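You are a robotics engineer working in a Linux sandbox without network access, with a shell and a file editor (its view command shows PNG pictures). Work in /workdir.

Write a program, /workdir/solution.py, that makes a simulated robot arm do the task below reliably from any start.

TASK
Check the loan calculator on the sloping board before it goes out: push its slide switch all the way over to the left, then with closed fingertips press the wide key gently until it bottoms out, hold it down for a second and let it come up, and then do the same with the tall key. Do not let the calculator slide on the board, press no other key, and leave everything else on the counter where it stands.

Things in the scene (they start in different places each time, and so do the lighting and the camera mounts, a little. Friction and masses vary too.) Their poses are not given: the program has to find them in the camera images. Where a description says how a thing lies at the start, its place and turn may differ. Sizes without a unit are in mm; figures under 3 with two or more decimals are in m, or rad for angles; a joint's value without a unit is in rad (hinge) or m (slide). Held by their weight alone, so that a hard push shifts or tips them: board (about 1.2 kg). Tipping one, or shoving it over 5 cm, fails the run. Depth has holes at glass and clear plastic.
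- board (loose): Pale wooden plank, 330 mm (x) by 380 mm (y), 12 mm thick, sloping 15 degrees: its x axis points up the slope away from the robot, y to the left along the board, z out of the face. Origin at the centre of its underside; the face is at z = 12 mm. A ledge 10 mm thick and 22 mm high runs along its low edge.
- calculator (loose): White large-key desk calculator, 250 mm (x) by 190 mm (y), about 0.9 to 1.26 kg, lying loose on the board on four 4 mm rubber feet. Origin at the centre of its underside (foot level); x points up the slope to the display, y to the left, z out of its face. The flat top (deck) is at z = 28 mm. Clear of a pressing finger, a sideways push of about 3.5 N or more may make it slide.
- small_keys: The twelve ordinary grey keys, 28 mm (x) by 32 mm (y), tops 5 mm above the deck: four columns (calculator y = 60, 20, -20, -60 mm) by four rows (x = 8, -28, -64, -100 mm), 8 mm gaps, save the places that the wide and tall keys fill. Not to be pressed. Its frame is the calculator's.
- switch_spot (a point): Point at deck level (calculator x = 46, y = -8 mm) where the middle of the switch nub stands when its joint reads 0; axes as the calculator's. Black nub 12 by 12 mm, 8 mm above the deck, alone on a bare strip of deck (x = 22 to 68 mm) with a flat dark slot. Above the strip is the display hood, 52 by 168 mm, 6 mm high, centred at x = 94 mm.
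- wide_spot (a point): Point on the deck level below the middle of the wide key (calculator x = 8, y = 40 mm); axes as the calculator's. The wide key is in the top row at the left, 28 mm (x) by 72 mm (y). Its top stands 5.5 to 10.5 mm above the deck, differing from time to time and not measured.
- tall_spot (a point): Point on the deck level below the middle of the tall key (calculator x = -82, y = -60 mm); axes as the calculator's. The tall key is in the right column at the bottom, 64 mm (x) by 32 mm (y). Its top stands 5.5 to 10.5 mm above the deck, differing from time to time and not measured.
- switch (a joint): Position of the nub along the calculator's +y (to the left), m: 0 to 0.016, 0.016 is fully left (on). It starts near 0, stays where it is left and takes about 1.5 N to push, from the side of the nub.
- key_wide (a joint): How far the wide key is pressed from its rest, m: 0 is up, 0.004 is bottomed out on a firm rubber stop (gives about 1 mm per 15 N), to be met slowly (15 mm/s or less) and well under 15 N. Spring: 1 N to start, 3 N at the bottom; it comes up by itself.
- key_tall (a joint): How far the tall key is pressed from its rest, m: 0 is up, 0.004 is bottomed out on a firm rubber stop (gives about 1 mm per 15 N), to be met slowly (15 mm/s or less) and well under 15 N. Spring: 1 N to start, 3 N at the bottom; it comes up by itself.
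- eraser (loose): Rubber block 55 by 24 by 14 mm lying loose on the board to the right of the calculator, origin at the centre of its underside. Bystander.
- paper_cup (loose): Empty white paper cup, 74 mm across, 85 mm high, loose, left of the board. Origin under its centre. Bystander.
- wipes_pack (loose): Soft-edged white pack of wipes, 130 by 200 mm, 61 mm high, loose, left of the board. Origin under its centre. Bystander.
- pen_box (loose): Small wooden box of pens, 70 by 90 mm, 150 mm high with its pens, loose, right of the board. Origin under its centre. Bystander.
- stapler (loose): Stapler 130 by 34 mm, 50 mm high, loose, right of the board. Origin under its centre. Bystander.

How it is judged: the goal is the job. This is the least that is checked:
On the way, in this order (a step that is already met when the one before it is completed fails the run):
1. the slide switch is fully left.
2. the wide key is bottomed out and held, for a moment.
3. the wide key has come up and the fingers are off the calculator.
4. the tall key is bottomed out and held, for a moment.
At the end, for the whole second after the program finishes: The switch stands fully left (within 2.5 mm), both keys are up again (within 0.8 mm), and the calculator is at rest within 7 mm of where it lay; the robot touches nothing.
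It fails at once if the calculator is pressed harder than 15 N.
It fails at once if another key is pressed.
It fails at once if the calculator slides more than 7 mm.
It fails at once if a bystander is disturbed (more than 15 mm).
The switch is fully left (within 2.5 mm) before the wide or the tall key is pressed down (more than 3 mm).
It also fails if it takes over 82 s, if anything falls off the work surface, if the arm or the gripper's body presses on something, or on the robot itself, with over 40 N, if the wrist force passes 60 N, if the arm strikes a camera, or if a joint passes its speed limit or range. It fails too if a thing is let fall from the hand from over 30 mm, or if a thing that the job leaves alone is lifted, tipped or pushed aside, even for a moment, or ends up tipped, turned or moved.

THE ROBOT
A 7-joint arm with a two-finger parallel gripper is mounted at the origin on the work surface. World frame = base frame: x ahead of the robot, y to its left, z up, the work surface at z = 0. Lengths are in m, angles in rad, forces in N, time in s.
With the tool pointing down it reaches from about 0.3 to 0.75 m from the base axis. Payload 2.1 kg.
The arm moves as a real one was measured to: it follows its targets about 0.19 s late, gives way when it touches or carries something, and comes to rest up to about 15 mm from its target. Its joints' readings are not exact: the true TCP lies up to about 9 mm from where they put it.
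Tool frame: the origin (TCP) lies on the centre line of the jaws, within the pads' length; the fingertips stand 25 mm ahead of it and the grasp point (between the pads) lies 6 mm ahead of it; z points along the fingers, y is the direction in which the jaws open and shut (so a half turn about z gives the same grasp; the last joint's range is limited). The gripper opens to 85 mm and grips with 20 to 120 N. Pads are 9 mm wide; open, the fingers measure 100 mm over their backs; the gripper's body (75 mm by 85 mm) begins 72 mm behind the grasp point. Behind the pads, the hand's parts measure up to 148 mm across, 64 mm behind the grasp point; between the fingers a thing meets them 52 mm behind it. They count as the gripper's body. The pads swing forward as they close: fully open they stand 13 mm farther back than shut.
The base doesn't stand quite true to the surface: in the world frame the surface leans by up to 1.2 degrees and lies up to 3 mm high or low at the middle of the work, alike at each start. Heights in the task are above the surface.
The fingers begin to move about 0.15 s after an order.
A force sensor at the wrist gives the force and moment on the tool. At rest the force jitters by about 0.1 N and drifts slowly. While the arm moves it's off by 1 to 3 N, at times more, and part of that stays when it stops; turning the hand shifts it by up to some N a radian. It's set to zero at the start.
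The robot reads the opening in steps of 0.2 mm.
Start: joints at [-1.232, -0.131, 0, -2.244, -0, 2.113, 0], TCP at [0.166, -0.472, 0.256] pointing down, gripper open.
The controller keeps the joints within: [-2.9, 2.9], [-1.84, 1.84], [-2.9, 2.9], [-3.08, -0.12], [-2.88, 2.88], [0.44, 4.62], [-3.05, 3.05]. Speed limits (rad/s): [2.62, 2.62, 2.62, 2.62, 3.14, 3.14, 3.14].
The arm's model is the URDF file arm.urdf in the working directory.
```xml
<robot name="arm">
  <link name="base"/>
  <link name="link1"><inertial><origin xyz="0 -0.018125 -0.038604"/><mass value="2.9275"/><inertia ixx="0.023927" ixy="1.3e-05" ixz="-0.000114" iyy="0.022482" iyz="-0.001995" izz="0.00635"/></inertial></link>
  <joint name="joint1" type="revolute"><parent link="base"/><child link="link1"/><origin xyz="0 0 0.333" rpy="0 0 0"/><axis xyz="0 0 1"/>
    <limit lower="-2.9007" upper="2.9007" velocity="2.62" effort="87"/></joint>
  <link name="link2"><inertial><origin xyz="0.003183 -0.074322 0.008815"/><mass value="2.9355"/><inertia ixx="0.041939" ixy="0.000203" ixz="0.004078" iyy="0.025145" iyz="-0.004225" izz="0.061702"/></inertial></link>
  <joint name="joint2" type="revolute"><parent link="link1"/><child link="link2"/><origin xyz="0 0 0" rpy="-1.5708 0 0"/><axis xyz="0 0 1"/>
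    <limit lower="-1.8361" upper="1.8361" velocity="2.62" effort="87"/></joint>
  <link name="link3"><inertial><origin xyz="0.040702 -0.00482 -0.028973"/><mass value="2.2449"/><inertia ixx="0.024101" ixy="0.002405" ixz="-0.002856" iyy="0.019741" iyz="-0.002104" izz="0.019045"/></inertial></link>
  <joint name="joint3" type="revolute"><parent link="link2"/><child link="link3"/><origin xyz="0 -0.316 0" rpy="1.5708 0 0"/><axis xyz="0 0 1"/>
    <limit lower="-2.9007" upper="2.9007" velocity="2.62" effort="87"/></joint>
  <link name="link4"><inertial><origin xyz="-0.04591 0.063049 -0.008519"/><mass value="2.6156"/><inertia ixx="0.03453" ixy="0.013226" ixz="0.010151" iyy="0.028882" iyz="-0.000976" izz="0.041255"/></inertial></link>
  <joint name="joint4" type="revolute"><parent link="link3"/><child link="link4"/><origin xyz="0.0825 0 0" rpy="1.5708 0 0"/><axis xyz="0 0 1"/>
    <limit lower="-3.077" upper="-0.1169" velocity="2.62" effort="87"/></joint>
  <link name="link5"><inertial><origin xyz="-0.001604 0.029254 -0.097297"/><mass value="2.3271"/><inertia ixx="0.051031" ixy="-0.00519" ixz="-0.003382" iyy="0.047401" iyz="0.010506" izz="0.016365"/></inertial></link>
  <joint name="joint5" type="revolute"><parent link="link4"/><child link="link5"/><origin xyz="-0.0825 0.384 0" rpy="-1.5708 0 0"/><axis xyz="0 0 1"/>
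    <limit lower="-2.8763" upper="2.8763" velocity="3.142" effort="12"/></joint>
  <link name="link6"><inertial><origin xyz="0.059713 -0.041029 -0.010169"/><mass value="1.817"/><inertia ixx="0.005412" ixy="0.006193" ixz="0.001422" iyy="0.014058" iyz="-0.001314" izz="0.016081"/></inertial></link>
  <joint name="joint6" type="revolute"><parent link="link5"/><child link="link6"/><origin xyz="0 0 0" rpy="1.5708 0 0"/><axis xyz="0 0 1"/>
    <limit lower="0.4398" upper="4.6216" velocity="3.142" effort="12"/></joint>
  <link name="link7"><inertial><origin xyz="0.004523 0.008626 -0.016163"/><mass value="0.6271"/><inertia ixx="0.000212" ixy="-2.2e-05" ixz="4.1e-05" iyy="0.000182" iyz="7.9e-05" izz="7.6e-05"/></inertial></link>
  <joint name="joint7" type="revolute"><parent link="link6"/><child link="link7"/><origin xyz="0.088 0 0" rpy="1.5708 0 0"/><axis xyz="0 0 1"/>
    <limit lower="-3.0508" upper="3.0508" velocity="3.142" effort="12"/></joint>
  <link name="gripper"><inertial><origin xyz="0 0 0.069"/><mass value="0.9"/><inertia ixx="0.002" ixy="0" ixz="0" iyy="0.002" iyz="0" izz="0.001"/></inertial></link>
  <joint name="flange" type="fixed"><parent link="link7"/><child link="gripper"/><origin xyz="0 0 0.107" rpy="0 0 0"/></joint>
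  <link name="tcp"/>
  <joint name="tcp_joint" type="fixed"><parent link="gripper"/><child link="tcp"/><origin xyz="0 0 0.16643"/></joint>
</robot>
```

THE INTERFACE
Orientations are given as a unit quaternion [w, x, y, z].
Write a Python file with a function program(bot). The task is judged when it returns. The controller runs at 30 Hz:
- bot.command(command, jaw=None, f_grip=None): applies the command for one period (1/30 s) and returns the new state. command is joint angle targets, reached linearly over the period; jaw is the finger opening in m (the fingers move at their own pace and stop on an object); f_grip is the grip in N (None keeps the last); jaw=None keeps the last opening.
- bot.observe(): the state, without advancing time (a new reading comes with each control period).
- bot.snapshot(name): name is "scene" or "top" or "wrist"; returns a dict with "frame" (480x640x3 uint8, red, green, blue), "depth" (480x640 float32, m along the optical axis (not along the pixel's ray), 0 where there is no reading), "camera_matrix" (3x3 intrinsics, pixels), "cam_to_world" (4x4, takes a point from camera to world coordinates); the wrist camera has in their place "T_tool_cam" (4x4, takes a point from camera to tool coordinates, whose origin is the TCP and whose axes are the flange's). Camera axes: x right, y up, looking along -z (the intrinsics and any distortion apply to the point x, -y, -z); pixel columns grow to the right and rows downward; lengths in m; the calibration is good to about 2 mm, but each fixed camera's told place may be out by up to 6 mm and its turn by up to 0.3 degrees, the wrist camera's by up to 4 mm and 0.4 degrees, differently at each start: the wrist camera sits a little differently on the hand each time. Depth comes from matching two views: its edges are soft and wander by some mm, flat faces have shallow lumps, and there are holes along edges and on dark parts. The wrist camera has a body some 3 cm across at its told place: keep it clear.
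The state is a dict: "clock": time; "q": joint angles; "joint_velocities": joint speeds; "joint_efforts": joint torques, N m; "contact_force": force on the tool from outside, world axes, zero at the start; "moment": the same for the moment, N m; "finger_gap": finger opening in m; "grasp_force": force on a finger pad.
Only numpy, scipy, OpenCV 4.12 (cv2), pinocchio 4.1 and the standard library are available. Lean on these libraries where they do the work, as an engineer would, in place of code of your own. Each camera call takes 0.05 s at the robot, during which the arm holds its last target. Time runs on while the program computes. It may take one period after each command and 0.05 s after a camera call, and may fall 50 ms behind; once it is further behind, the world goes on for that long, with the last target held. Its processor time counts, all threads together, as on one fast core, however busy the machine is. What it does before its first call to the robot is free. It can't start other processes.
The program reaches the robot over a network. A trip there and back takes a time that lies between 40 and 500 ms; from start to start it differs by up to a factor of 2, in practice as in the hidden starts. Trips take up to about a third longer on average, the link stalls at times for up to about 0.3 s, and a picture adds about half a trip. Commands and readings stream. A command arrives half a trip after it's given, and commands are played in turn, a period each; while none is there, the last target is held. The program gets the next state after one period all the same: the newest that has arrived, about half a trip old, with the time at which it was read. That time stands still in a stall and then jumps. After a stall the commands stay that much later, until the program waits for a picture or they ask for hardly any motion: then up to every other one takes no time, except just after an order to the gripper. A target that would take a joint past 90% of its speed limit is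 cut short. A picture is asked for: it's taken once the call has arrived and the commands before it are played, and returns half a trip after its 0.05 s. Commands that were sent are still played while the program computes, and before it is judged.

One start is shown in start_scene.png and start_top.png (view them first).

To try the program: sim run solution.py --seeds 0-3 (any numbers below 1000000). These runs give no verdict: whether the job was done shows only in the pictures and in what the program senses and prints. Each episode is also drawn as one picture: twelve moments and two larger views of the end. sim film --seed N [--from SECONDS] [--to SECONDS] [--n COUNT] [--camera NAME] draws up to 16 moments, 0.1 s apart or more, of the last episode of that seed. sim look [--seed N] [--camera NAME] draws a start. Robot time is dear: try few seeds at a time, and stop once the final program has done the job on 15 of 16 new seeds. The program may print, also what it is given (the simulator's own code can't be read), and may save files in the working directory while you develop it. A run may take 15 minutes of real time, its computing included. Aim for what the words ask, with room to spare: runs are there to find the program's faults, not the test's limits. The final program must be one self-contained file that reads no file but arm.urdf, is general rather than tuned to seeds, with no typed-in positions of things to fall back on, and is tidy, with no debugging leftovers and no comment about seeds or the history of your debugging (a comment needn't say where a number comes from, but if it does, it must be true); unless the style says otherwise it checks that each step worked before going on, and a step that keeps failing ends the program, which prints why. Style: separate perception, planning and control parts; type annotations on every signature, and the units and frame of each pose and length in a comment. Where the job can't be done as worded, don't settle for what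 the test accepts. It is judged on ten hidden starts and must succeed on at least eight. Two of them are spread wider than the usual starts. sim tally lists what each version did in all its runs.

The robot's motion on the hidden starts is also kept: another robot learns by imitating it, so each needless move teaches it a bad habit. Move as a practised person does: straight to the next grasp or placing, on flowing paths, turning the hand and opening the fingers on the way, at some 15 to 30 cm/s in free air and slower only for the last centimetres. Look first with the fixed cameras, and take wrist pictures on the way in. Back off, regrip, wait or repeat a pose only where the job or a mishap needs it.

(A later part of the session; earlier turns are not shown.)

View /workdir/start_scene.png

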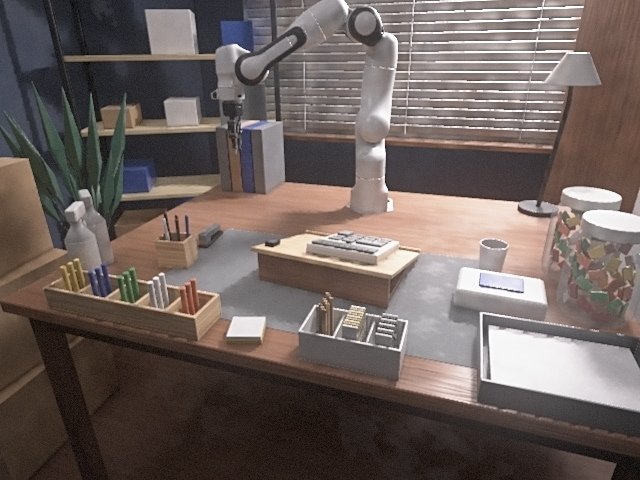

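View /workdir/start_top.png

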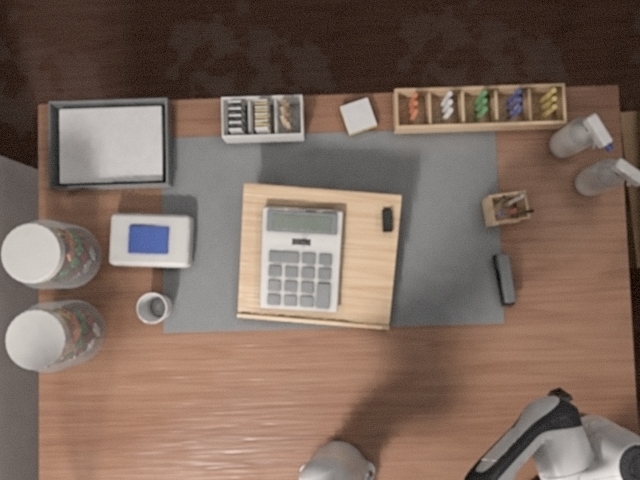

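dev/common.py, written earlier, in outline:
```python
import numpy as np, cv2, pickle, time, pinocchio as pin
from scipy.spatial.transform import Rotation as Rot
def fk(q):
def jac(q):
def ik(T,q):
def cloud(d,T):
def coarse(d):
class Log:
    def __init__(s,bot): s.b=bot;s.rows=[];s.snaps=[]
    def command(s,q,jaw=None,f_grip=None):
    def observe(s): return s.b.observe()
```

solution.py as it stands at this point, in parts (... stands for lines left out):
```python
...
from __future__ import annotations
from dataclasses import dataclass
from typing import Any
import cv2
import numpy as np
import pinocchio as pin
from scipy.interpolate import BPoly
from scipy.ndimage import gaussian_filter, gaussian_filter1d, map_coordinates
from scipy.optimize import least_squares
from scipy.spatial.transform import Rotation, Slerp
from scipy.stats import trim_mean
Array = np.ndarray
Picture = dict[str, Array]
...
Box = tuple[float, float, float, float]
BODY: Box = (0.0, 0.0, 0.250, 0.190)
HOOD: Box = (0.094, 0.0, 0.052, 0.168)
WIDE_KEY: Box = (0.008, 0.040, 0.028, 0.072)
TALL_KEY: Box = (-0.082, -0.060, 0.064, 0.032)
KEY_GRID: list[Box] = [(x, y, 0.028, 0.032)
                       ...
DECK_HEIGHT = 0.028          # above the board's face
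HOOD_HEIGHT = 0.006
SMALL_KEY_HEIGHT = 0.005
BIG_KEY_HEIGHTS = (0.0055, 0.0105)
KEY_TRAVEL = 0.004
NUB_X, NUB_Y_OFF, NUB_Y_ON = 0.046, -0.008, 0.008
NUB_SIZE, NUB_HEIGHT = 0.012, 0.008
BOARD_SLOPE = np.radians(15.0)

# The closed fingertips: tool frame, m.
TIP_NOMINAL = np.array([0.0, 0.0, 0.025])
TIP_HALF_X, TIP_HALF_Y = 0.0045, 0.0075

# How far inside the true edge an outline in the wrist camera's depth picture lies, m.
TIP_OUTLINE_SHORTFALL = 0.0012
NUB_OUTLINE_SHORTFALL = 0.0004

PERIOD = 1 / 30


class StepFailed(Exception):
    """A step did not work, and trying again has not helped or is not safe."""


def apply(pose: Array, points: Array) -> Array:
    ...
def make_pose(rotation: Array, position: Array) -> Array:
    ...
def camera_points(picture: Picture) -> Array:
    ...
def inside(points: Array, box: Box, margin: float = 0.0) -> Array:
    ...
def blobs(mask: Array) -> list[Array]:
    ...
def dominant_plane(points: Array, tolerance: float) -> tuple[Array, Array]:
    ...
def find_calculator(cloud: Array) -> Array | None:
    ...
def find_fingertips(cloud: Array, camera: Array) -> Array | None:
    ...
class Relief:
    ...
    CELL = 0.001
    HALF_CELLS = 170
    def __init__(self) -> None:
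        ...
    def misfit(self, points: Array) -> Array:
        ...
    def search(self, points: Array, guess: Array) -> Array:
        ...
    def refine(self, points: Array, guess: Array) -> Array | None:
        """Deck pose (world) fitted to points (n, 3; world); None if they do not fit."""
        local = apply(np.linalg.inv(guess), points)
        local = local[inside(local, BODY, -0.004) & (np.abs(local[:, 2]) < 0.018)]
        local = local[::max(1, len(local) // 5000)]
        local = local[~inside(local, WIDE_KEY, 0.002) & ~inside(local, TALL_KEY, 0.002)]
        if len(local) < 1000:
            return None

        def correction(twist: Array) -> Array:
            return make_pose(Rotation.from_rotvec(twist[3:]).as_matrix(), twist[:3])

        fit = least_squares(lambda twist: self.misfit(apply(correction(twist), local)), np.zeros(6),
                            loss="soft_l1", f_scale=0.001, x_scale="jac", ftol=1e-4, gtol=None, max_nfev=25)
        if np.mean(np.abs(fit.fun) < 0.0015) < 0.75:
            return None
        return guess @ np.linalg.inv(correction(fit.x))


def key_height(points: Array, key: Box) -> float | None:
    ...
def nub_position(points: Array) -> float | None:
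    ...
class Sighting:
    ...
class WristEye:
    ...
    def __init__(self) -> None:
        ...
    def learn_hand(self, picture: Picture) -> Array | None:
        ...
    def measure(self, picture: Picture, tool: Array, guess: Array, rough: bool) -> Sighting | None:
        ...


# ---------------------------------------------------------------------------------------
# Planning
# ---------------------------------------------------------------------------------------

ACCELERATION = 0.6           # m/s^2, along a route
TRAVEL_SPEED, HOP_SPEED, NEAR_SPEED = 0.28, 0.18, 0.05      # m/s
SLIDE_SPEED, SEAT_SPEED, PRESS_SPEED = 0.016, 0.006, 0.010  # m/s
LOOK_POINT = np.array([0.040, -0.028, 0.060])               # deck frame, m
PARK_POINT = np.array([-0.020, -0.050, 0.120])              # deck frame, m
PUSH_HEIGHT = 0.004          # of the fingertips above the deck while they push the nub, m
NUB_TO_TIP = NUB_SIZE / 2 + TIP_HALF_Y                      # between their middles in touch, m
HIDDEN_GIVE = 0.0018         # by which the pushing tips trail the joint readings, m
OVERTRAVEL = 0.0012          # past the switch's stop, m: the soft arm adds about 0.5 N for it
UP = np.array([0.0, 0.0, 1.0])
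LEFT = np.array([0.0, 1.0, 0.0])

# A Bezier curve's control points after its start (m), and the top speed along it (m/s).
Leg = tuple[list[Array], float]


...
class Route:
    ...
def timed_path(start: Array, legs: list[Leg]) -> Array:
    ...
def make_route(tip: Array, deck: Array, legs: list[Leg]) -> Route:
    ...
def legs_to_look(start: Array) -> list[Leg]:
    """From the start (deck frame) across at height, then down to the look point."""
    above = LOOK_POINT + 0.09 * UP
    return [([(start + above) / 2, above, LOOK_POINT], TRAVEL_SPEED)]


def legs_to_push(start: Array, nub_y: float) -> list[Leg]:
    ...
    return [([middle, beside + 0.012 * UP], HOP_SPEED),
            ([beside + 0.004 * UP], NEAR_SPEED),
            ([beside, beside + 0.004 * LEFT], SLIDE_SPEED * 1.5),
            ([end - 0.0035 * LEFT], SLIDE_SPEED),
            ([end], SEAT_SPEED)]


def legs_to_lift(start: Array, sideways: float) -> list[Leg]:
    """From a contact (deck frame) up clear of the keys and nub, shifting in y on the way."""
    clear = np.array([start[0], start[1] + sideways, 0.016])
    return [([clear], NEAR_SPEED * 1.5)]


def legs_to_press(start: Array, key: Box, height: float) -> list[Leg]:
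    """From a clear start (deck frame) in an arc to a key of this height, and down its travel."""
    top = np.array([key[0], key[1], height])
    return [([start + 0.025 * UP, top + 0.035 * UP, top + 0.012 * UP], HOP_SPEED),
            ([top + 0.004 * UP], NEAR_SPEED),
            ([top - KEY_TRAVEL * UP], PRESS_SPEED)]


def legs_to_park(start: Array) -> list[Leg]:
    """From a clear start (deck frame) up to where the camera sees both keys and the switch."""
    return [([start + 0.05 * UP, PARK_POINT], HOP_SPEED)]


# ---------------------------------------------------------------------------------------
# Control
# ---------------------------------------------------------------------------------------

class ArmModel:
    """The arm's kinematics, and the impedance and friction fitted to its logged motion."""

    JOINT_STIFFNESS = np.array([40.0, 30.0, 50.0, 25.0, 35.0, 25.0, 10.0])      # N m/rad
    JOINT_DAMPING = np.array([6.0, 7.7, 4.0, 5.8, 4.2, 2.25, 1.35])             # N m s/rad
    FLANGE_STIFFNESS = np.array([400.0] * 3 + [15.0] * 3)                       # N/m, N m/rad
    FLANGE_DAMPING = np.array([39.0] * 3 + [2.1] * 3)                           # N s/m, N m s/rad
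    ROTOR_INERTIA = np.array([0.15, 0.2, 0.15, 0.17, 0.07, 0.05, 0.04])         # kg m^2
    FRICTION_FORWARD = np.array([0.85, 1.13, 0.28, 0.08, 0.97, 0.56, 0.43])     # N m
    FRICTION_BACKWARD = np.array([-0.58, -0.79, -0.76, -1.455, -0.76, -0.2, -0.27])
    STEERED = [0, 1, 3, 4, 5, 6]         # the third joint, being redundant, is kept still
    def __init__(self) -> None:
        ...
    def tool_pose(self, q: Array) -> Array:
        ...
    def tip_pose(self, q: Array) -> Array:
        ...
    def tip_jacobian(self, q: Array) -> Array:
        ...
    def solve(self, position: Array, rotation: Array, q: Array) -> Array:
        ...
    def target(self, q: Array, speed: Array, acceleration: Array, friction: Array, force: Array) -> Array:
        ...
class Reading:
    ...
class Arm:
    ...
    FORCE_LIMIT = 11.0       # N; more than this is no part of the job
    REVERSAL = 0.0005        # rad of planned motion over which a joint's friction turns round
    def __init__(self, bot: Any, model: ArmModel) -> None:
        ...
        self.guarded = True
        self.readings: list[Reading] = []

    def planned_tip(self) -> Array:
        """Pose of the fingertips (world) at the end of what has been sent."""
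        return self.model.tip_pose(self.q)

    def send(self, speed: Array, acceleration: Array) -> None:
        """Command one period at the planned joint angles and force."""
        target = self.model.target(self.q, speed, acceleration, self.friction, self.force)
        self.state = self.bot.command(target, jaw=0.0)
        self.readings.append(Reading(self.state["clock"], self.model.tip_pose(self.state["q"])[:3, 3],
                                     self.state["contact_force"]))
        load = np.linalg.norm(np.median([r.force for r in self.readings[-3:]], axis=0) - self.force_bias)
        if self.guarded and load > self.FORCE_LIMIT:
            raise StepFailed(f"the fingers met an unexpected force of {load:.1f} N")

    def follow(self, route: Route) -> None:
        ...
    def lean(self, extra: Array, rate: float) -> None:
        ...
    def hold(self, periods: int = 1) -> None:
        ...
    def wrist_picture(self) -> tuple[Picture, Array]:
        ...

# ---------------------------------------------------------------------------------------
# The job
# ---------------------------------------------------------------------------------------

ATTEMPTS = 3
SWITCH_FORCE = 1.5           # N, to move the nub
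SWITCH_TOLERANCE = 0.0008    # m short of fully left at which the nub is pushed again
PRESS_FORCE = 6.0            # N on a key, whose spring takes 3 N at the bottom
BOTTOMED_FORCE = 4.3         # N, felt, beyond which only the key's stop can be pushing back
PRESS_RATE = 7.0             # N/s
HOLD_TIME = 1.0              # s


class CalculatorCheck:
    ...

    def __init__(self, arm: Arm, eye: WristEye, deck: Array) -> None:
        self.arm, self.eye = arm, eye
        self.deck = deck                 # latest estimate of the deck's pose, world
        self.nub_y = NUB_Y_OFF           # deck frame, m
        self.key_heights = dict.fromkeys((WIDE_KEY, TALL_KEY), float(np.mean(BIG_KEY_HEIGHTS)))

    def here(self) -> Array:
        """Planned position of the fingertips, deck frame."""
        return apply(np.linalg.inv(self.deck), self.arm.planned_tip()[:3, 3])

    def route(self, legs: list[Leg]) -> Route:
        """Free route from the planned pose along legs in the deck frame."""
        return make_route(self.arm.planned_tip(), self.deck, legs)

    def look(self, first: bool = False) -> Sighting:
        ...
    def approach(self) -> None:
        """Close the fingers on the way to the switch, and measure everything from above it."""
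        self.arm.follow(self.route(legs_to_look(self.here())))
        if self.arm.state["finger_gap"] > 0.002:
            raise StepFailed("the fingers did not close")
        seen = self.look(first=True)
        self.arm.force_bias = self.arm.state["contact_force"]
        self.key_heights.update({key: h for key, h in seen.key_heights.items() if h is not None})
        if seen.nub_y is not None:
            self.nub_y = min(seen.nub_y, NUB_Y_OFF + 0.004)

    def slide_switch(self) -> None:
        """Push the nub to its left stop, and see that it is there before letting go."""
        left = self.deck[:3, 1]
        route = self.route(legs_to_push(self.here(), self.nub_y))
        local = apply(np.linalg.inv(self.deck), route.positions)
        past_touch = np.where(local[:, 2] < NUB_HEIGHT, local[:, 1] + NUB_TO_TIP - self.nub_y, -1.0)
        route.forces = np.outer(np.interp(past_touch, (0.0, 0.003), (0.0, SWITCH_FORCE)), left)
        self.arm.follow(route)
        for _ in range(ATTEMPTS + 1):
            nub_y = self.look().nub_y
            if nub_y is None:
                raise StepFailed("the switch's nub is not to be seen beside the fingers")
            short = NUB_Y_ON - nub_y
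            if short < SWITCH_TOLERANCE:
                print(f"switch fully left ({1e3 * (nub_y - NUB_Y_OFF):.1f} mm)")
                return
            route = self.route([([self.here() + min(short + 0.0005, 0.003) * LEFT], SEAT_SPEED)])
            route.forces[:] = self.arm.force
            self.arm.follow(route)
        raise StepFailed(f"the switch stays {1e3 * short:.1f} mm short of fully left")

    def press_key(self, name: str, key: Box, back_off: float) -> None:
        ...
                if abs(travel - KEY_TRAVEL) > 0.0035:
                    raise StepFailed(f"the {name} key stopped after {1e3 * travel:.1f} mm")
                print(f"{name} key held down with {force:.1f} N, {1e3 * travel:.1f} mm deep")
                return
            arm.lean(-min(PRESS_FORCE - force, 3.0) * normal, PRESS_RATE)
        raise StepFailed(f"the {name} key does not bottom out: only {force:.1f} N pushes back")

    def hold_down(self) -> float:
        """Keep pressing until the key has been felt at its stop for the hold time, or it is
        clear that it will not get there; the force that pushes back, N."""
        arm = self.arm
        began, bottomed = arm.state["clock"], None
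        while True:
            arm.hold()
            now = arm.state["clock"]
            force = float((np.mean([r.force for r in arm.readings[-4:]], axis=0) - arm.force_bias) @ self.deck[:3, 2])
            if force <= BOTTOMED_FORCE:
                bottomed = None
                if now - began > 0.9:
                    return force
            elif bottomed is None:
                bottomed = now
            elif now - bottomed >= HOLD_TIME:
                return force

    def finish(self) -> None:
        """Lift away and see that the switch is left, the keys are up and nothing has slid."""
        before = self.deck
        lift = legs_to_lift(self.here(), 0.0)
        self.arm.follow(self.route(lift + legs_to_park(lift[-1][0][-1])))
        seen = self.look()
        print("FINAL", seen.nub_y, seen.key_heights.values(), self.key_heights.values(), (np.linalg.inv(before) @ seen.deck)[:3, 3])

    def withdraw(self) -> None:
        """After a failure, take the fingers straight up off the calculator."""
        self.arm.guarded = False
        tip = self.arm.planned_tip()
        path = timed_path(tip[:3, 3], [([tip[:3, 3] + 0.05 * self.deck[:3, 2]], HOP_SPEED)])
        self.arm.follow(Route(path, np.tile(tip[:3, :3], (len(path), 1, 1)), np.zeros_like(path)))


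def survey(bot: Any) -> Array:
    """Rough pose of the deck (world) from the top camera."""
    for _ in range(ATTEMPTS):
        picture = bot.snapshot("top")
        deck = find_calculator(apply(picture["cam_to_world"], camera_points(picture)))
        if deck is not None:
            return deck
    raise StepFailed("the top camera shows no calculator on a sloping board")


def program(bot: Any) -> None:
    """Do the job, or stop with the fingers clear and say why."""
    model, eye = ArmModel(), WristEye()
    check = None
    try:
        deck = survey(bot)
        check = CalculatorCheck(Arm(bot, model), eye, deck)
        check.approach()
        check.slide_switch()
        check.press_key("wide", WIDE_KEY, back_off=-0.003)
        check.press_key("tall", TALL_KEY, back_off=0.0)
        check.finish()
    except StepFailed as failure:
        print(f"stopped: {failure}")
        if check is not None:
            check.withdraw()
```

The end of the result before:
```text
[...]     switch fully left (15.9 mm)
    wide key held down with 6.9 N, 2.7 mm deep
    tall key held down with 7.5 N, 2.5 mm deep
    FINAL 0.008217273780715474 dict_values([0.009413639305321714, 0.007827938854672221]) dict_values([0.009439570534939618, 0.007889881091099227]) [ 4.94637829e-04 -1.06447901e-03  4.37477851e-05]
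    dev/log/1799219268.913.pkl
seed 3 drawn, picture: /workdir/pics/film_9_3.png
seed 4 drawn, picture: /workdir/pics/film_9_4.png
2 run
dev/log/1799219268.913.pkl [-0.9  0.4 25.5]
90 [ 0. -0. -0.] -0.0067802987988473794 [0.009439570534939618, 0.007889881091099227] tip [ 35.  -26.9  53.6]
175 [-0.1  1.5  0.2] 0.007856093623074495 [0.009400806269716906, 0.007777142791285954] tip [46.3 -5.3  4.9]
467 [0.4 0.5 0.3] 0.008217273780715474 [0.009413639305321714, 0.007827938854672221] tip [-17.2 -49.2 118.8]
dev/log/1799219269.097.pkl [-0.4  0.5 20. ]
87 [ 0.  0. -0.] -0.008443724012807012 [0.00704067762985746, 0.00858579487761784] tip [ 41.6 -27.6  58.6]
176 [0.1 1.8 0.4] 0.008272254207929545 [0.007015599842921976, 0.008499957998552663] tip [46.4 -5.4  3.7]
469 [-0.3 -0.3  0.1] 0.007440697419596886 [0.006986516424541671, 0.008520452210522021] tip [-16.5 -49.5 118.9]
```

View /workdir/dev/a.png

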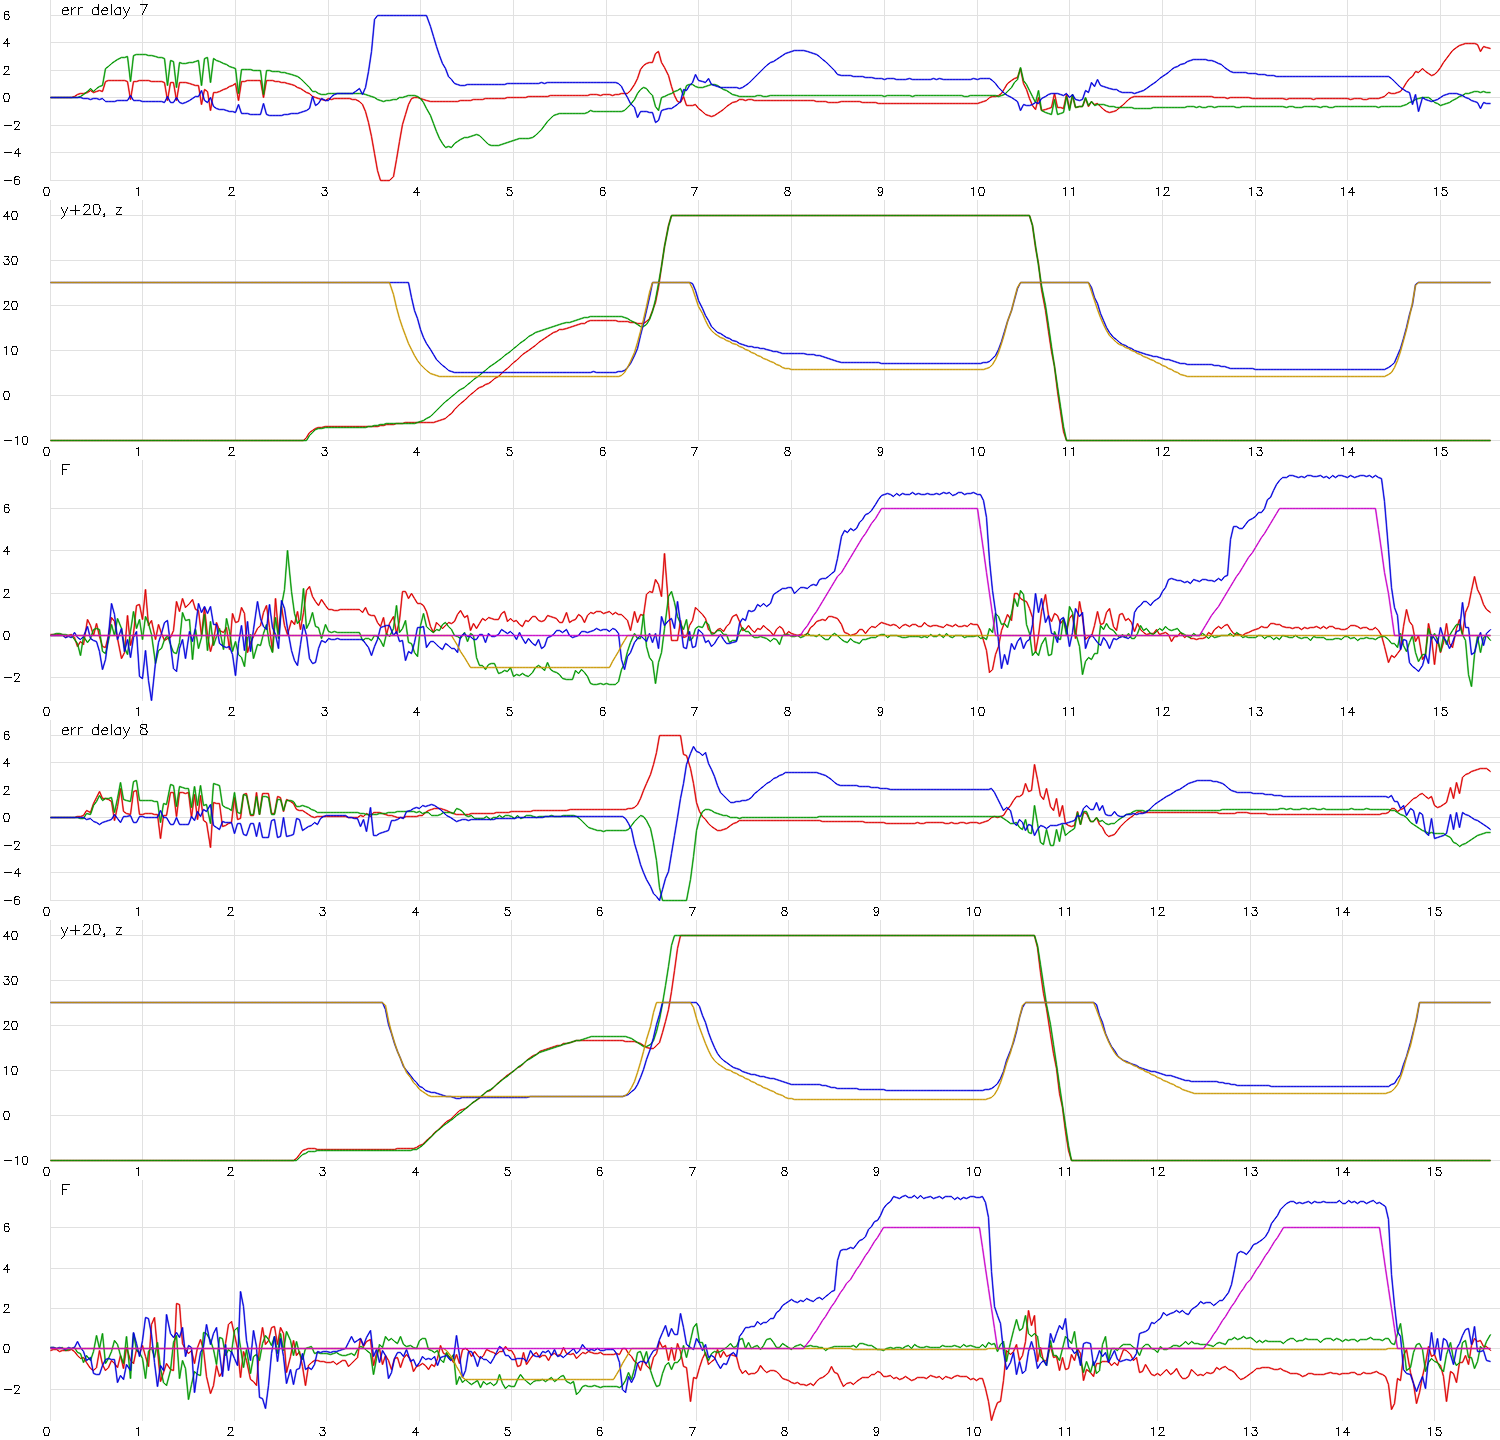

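```bash
cd /workdir; cat > dev/slide.py <<'E'
import sys,glob,pickle;sys.path[:0]=['.','dev']
from solution import *
np.set_printoptions(precision=2,suppress=True,linewidth=200)
def rect(d,tool,C,z):
    T=np.linalg.inv(tool@d['T_tool_cam'])@C
    g=np.stack(np.meshgrid(np.arange(-.2,.2,.0005),np.arange(-.28,.2,.0005),[z],indexing='ij'),-1)[:,:,0]
    p=apply(T,g)*(1,-1,-1)@d['camera_matrix'].T;uv=(p[...,:2]/p[...,2:]).astype(np.float32)
    return cv2.remap(d['frame'][...,::-1].copy(),uv,None,1)
ims=[]
for f in sys.argv[1:]:
    L=pickle.load(open(f,'rb'));sn=[s for s in L['snaps'] if s[0]=='wrist']
    a,b=[rect(sn[i][2],L['looks'][i][1],L['looks'][i][2]['deck'],-.028) for i in (0,-1)]
    ims.append(np.hstack([a,b]))
cv2.imwrite('dev/b.png',np.vstack(ims))
E
python dev/slide.py $(ls dev/log/*|tail -2)
cat > dev/fr.py <<'E'
import sys,glob,pickle;sys.path[:0]=['.','dev']
from common import *
from scipy.signal import savgol_filter
np.set_printoptions(precision=3,suppress=True,linewidth=170)
bias=np.array([-0.13,0.09,-0.13,-0.02,0,-0.04,-0.085]);rot=np.array([0.15, 0.2, 0.15, 0.17, 0.07, 0.05, 0.04])
for f in sys.argv[1:]:
    r=pickle.load(open(f,'rb'))['rows'];Q=np.array([x[1]['q'] for x in r]);V=np.array([x[1]['joint_velocities'] for x in r]);A=savgol_filter(V,7,2,deriv=1,delta=1/30,axis=0)
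    E=np.array([x[1]['joint_efforts']-pin.rnea(M,D,q,v,a) for x,q,v,a in zip(r,Q,V,A)])-rot*A-bias-0.12*V
    free=np.convolve([np.linalg.norm(x[3]) for x in r],np.ones(25))[:len(r)]==0
    print(np.array([np.median(E[free&(V[:,j]>0.02),j]) for j in range(7)]),np.array([np.median(E[free&(V[:,j]<-0.02),j]) for j in range(7)]))
E
python dev/fr.py dev/log/* 2>/dev/null
```

View /workdir/dev/b.png

View /workdir/pics/film_9_4.png

```text
[0.862 1.12    nan 0.1   0.98  0.547 0.409] [-0.669 -0.627    nan -1.341    nan    nan -0.267]
[0.828 1.174   nan 0.163 0.964 0.546   nan] [   nan -0.593    nan -1.311    nan    nan -0.271]
[0.834 1.239   nan 0.129 0.984 0.559 0.406] [-0.64  -0.652    nan -1.346 -0.76  -1.005 -0.248]
[0.814 1.244   nan 0.106 0.964 0.55  0.41 ] [-0.67  -0.651    nan -1.348 -0.802 -0.992 -0.26 ]
```

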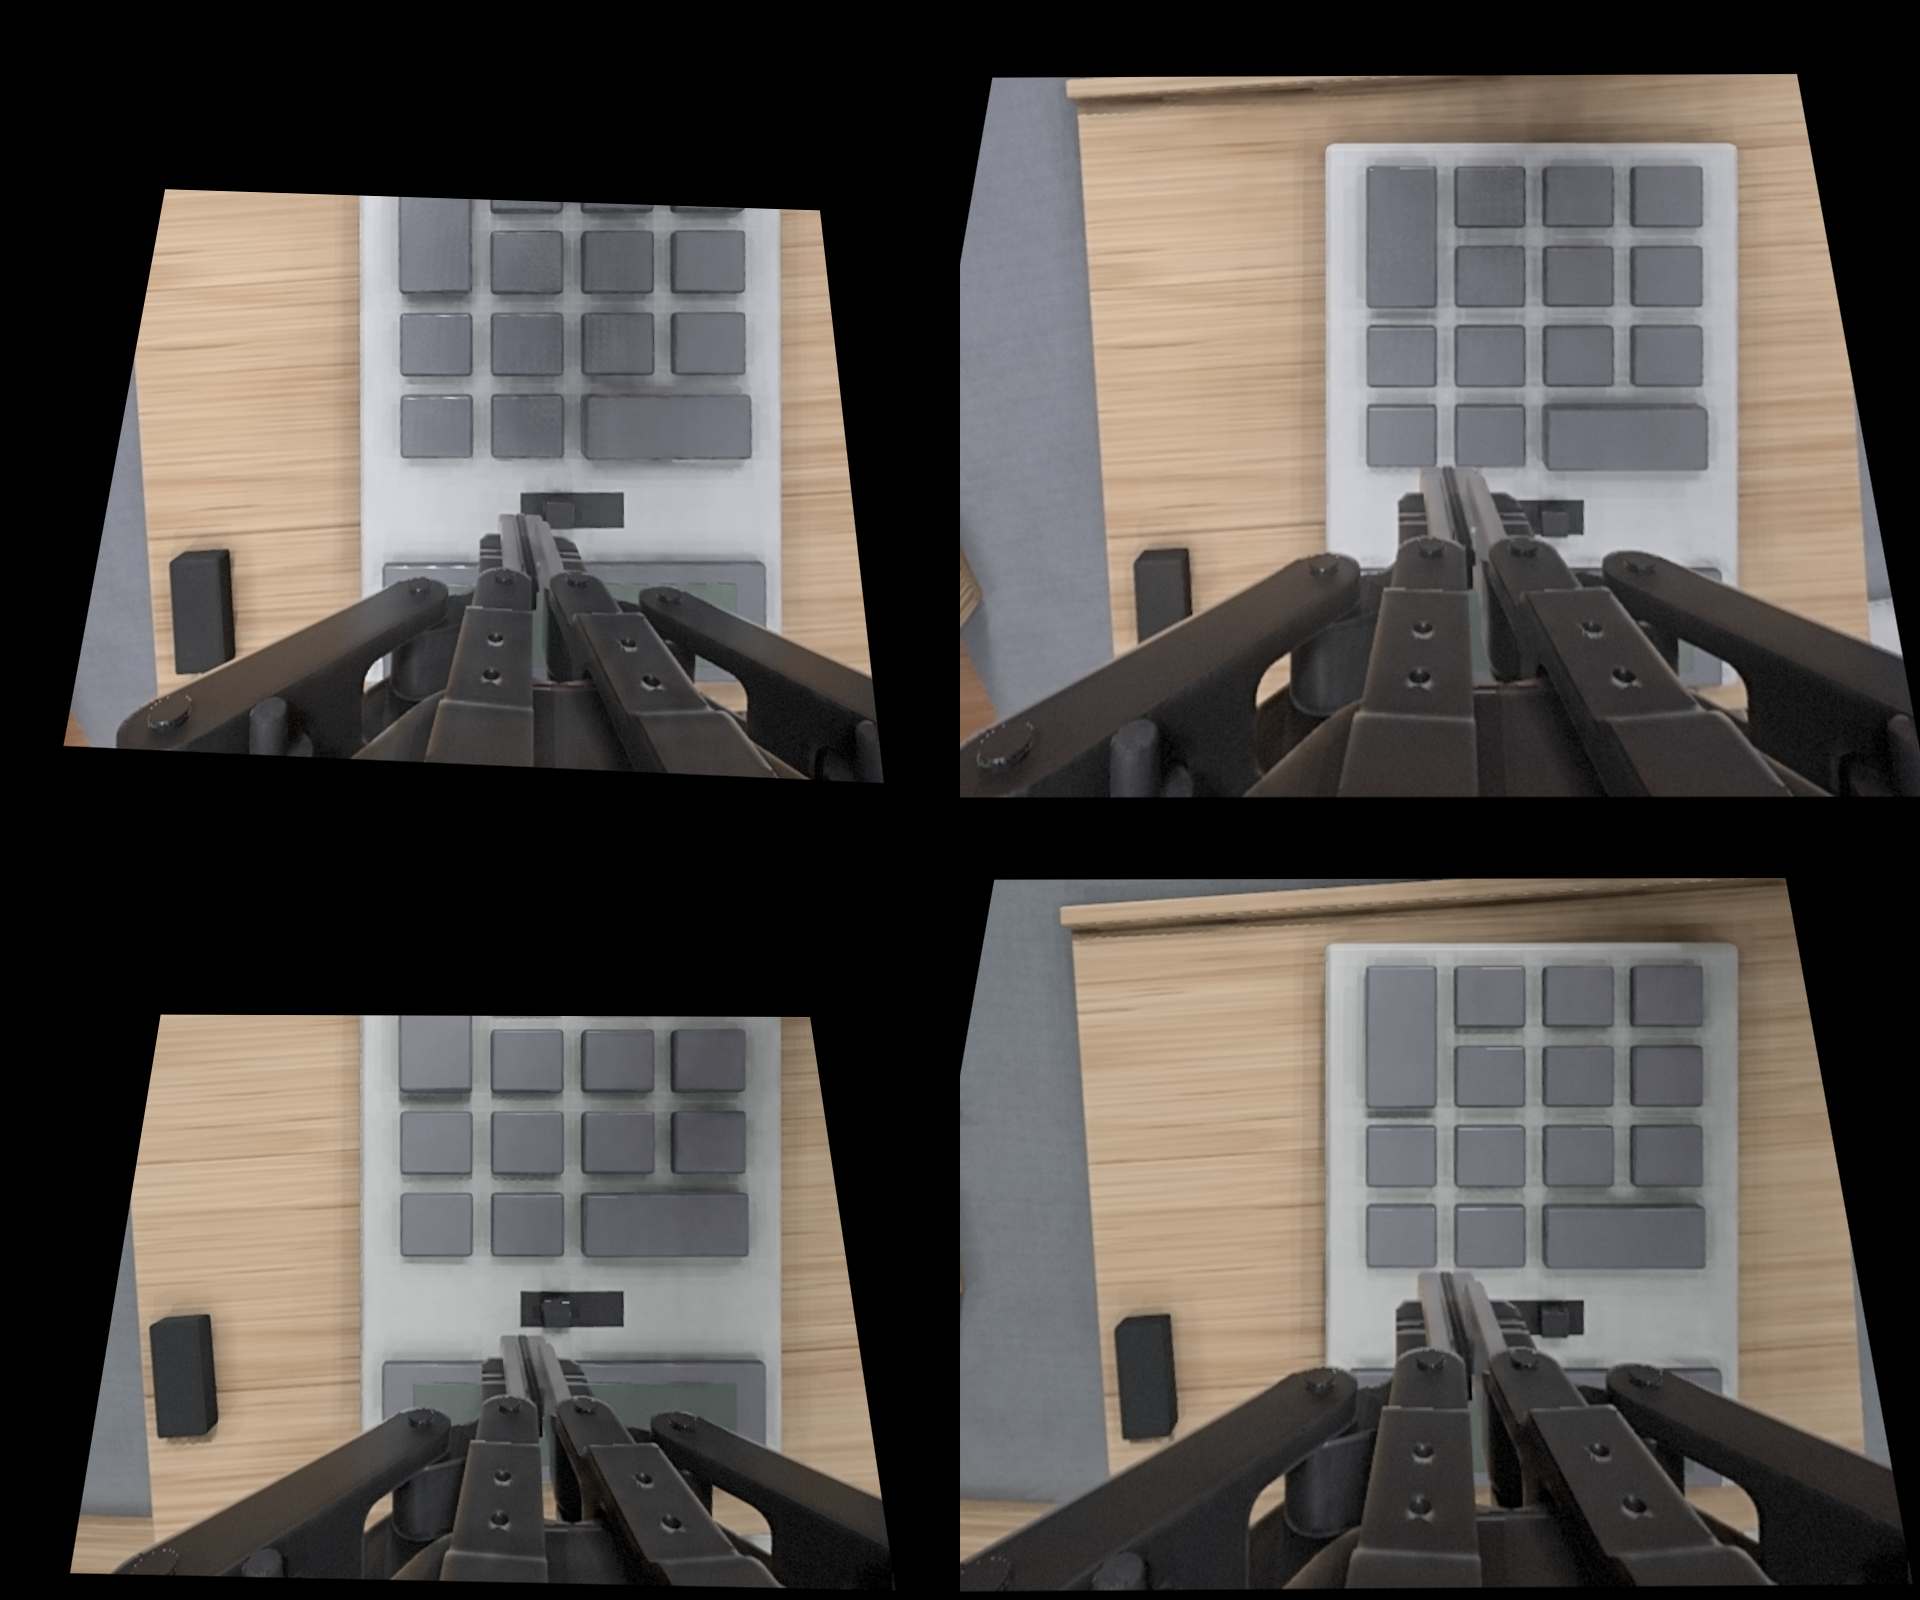

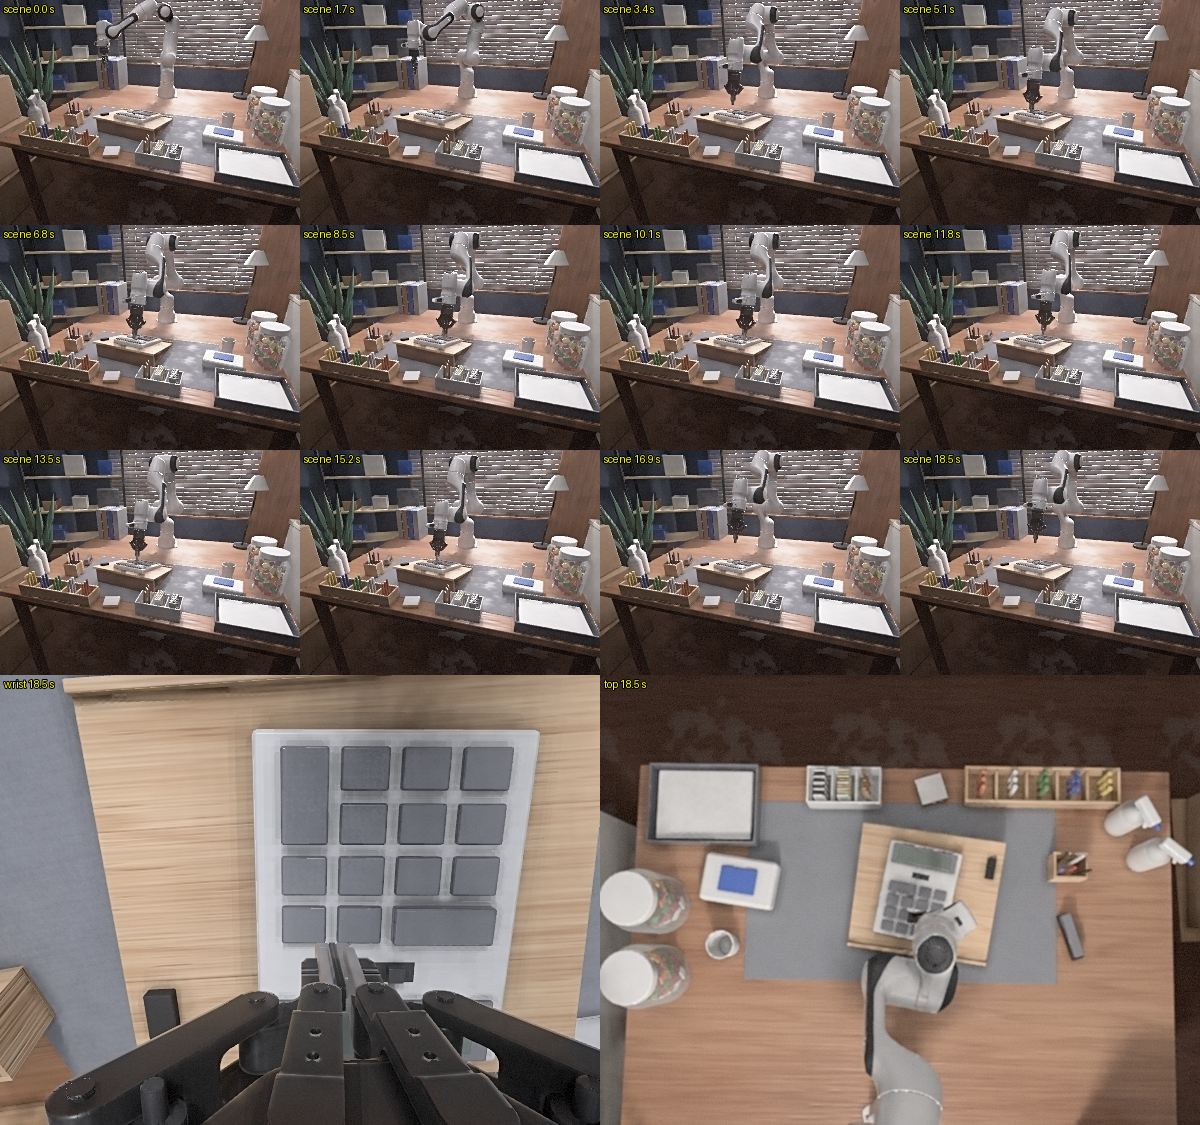

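```bash
cd /workdir; python - <<'E'
s=open('solution.py').read()
def rep(a,b):
    global s
    assert s.count(a)==1,a
    s=s.replace(a,b)
def span(a,b,new):
    global s
    i=s.index(a);j=s.index(b,i) if b else len(s)
    s=s[:i]+new+s[j:]
rep("""# How far inside the true edge an outline in the wrist camera's depth picture lies, m.
TIP_OUTLINE_SHORTFALL = 0.0012
NUB_OUTLINE_SHORTFALL = 0.0004

PERIOD = 1 / 30
""","""# How far short of the true edge an outline in the wrist camera's depth picture falls, m.
TIP_OUTLINE_SHORTFALL = 0.0030           # along the fingers, which are seen at a slant
NUB_OUTLINE_SHORTFALL = 0.0004

PERIOD = 1 / 30              # of the controller, s
""")
rep("[0.85, 1.13, 0.28, 0.08, 0.97, 0.56, 0.43])     # N m","[0.84, 1.18, 0.28, 0.10, 0.97, 0.55, 0.41])     # N m")
rep("[-0.58, -0.79, -0.76, -1.455, -0.76, -0.2, -0.27])","[-0.63, -0.68, -0.76, -1.42, -0.77, -1.0, -0.26])  # N m")
span("        fit = least_squares(","        if np.mean(np.abs(fit.fun)",'''        def residuals(twist: Array) -> Array:
            return self.misfit(apply(correction(twist), local))

        fit = least_squares(residuals, np.zeros(6), loss="soft_l1", f_scale=0.001, x_scale="jac",
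                            ftol=1e-4, gtol=None, max_nfev=25)
''')
span("def legs_to_lift","def legs_to_press",'''def legs_to_lift(start: Array, back_off: float) -> list[Leg]:
    """From a contact (deck frame) up clear of the keys and nub, first backing off to the right (m)."""
    free = start - back_off * LEFT
    return [([free, free, np.array([free[0], free[1], CLEAR_HEIGHT])], LIFT_SPEED)]


def end_of(legs: list[Leg]) -> Array:
    """The point at which the legs end."""
    return legs[-1][0][-1]


''')
span("TRAVEL_SPEED, HOP","LOOK_POINT","""TRAVEL_SPEED, HOP_SPEED = 0.28, 0.20                        # in free air, m/s
LIFT_SPEED, NEAR_SPEED = 0.08, 0.05                         # close to the calculator, m/s
SLIDE_SPEED, SEAT_SPEED, PRESS_SPEED = 0.016, 0.006, 0.010  # in touch with it, m/s
""")
rep("PUSH_HEIGHT = 0.004 ","CLEAR_HEIGHT = 0.016         # above the deck, over everything that stands on it, m\nPUSH_HEIGHT = 0.004 ")
rep("PARK_POINT = np.array([-0.020, -0.050, 0.120])","PARK_POINT = np.array([-0.015, -0.050, 0.120])")
rep("""        self.key_heights.update(""","""        self.first_deck = self.deck
        self.key_heights.update(""")
rep("""        self.nub_y = NUB_Y_OFF           # deck frame, m
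""","""        self.first_deck = deck           # the same before the calculator was touched
        self.nub_y = NUB_Y_OFF           # deck frame, m
""")
rep("""        if seen.nub_y is not None:
            self.nub_y = min(seen.nub_y, NUB_Y_OFF + 0.004)
""","""        if seen.nub_y is not None:
            self.nub_y = seen.nub_y
""")
rep("""SWITCH_TOLERANCE = 0.0008    # m short of fully left at which the nub is pushed again
""","""SWITCH_TOLERANCE = 0.0008    # m short of fully left at which the nub is pushed further
NUB_UNCERTAINTY = 0.0018     # m by which a nub at its stop may at worst seem short of it
SLIDE_LIMIT = 0.006          # m by which the calculator may seem to move, the arm's errors included
""")
rep("""    def here(self) -> Array:
        \"\"\"Planned position of the fingertips, deck frame.\"\"\"
        return apply(np.linalg.inv(self.deck), self.arm.planned_tip()[:3, 3])
""","""    def on_deck(self, points: Array) -> Array:
        \"\"\"Points (..., 3) of the world frame in the deck frame.\"\"\"
        return apply(np.linalg.inv(self.deck), points)

    def here(self) -> Array:
        \"\"\"Planned position of the fingertips, deck frame.\"\"\"
        return self.on_deck(self.arm.planned_tip()[:3, 3])
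""")
span("    def slide_switch","    def hold_down",'''    def check_unmoved(self) -> None:
        """Make sure that the calculator was last seen where it lay."""
        shift = np.linalg.norm(self.on_deck(self.first_deck[:3, 3])[:2])
        if shift > SLIDE_LIMIT:
            raise StepFailed(f"the calculator has slid by {1e3 * shift:.1f} mm")

    def slide_switch(self) -> None:
        """Get the switch fully left; after a miss, look from above and start afresh."""
        for _ in range(ATTEMPTS):
            if self.push_nub():
                break
            lift = legs_to_lift(self.here(), NUB_BACK_OFF)
            self.arm.follow(self.route(lift + legs_to_rise(end_of(lift), LOOK_POINT)))
            nub_y = self.look().nub_y
            self.check_unmoved()
            if nub_y is not None:
                self.nub_y = nub_y
                if NUB_Y_ON - nub_y < SWITCH_TOLERANCE:
                    break
        else:
            raise StepFailed(f"the switch does not go left: last seen at {1e3 * (self.nub_y - NUB_Y_OFF):.1f} mm")
        print(f"switch fully left, seen at {1e3 * (self.nub_y - NUB_Y_OFF):.1f} mm")

    def push_nub(self) -> bool:
        """Push the nub to its stop and look before letting go; whether it is seen there."""
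        route = self.route(legs_to_push(self.here(), self.nub_y))
        local = self.on_deck(route.positions)
        past_touch = np.where(local[:, 2] < NUB_HEIGHT, local[:, 1] + NUB_TO_TIP - self.nub_y, -1.0)
        route.forces = np.outer(np.interp(past_touch, (0.0, 0.003), (0.0, SWITCH_FORCE)), self.deck[:3, 1])
        for _ in range(ATTEMPTS):
            self.arm.follow(route)
            nub_y = self.look().nub_y
            self.check_unmoved()
            if nub_y is None:
                return False
            short, stalled = NUB_Y_ON - nub_y, nub_y - self.nub_y < 0.0004
            self.nub_y = nub_y
            if short < SWITCH_TOLERANCE or stalled:
                return short < NUB_UNCERTAINTY
            route = self.route([([self.here() + min(short + 0.0005, 0.003) * LEFT], SEAT_SPEED)])
            route.forces[:] = self.arm.force
        return False

    def press_key(self, name: str, key: Box, back_off: float) -> None:
        """Leave the last contact, backing off to the right (m); bottom a key out and hold it."""
        arm, normal, height = self.arm, self.deck[:3, 2], self.key_heights[key]
        lift = legs_to_lift(self.here(), back_off)
        route = self.route(lift + legs_to_press(end_of(lift), key, height))
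        # The force starts to build as the route slows, so that the key sinks in one stroke.
        build_up = PRESS_RATE * PERIOD * np.arange(1, 8)
        route.forces[-len(build_up):] = -np.outer(build_up, normal)
        first = len(arm.readings)
        arm.follow(route)
        if self.on_deck(np.array([r.tip for r in arm.readings[first:]]))[:, 2].max() < CLEAR_HEIGHT:
            raise StepFailed(f"the fingers did not come off the calculator before the {name} key")
        arm.lean(-(PRESS_FORCE - build_up[-1]) * normal, PRESS_RATE)
        self.zero_force(arm.readings[first:], key)
        for _ in range(ATTEMPTS):
            force = self.hold_down()
            if force > BOTTOMED_FORCE:
                travel = height - self.on_deck(arm.readings[-1].tip)[2]
                if abs(travel - KEY_TRAVEL) > 0.0035:
                    raise StepFailed(f"the {name} key stopped after {1e3 * travel:.1f} mm")
                print(f"{name} key held down with {force:.1f} N, {1e3 * travel:.1f} mm deep")
                return
            arm.lean(-min(PRESS_FORCE - force, 2.0) * normal, PRESS_RATE)
        raise StepFailed(f"the {name} key does not bottom out: only {force:.1f} N pushes back")

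    def zero_force(self, readings: list[Reading], key: Box) -> None:
        """Take the force sensor's bias from the last centimetre of free air above a key."""
        tips = self.on_deck(np.array([r.tip for r in readings]))
        gaps = tips[:, 2] - self.key_heights[key]
        free = inside(tips, key) & (gaps > 0.001) & (gaps < 0.010)
        if free.any():
            self.arm.force_bias = np.median(np.array([r.force for r in readings])[free], axis=0)

''')
rep("""            force = float((np.mean([r.force for r in arm.readings[-4:]], axis=0) - arm.force_bias) @ self.deck[:3, 2])
""","""            force = float(arm.felt_force() @ self.deck[:3, 2])
""")
rep("""        load = np.linalg.norm(np.median([r.force for r in self.readings[-3:]], axis=0) - self.force_bias)
""","""        load = np.linalg.norm(self.felt_force())
""")
rep("""    def send(self, speed""","""    def felt_force(self) -> Array:
        \"\"\"Force on the fingers (world, N) over the last few readings, less the sensor's bias.\"\"\"
        return np.median([r.force for r in self.readings[-3:]], axis=0) - self.force_bias

    def send(self, speed""")
span("def legs_to_park","# ----",'''def legs_to_rise(start: Array, goal: Array) -> list[Leg]:
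    """From a clear start up and over to a higher goal, both in the deck frame."""
    return [([start + (goal[2] - start[2]) / 2 * UP, goal], HOP_SPEED)]


''')
rep("UP = np.array([0.0, 0.0, 1.0])","NUB_BACK_OFF = 0.005         # before lifting, so as not to drag the calculator up by its nub, m\nUP = np.array([0.0, 0.0, 1.0])")
span("    def finish","def survey",'''    def finish(self) -> None:
        """Lift away and see that the switch is left, the keys are up and nothing has slid."""
        lift = legs_to_lift(self.here(), 0.0)
        self.arm.follow(self.route(lift + legs_to_rise(end_of(lift), PARK_POINT)))
        seen = self.look()
        self.check_unmoved()
        if seen.nub_y is not None and NUB_Y_ON - seen.nub_y > NUB_UNCERTAINTY:
            raise StepFailed("the switch is no longer fully left")
        if any(h is None or h < self.key_heights[key] - 0.003 for key, h in seen.key_heights.items()):
            raise StepFailed("a key is not seen to have come up again")
        print("done: both keys are up and the calculator lies where it lay")

    def withdraw(self) -> None:
        """After a failure, take the fingers straight up off the calculator if they are near it."""
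        start = self.here()
        if inside(start, BODY) and start[2] < 0.04:
            self.arm.guarded = False
            self.arm.follow(self.route([([start + 0.05 * UP], HOP_SPEED)]))


''')
rep("back_off=-0.003","back_off=NUB_BACK_OFF")
open('solution.py','w').write(s)
E
cat > dev/stress.py <<'E'
import sys,glob,pickle,time;sys.path.insert(0,'.')
from solution import *
rng=np.random.default_rng(0)
for f in sys.argv[1:]:
    L=pickle.load(open(f,'rb'));e=WristEye();d=L['snaps'][1][2];e.learn_hand(d);tool=L['looks'][0][1];C=L['looks'][0][2]['deck'];er=[]
    for i in range(25):
        G=C@make_pose(Rotation.from_rotvec(np.radians(rng.uniform(-1,1,3)*[2,2,5])).as_matrix(),rng.uniform(-1,1,3)*[.03,.03,.015])
        s=e.measure(d,tool,G,True);er.append(np.nan if s is None else np.linalg.norm((s.deck-C)[:3,3])*1e3)
    print(np.round(np.sort(er)[-8:],1))
E
OMP_NUM_THREADS=1 python dev/stress.py dev/log/*
```

```text
[0.6 0.6 0.6 0.7 0.8 0.8 0.9 0.9]
[0.2 0.2 0.3 0.3 0.3 0.3 0.3 0.4]
[0.5 0.5 0.5 0.5 0.5 0.7 0.7 0.8]
[0.2 0.2 0.2 0.2 0.2 0.3 0.3 0.3]
```

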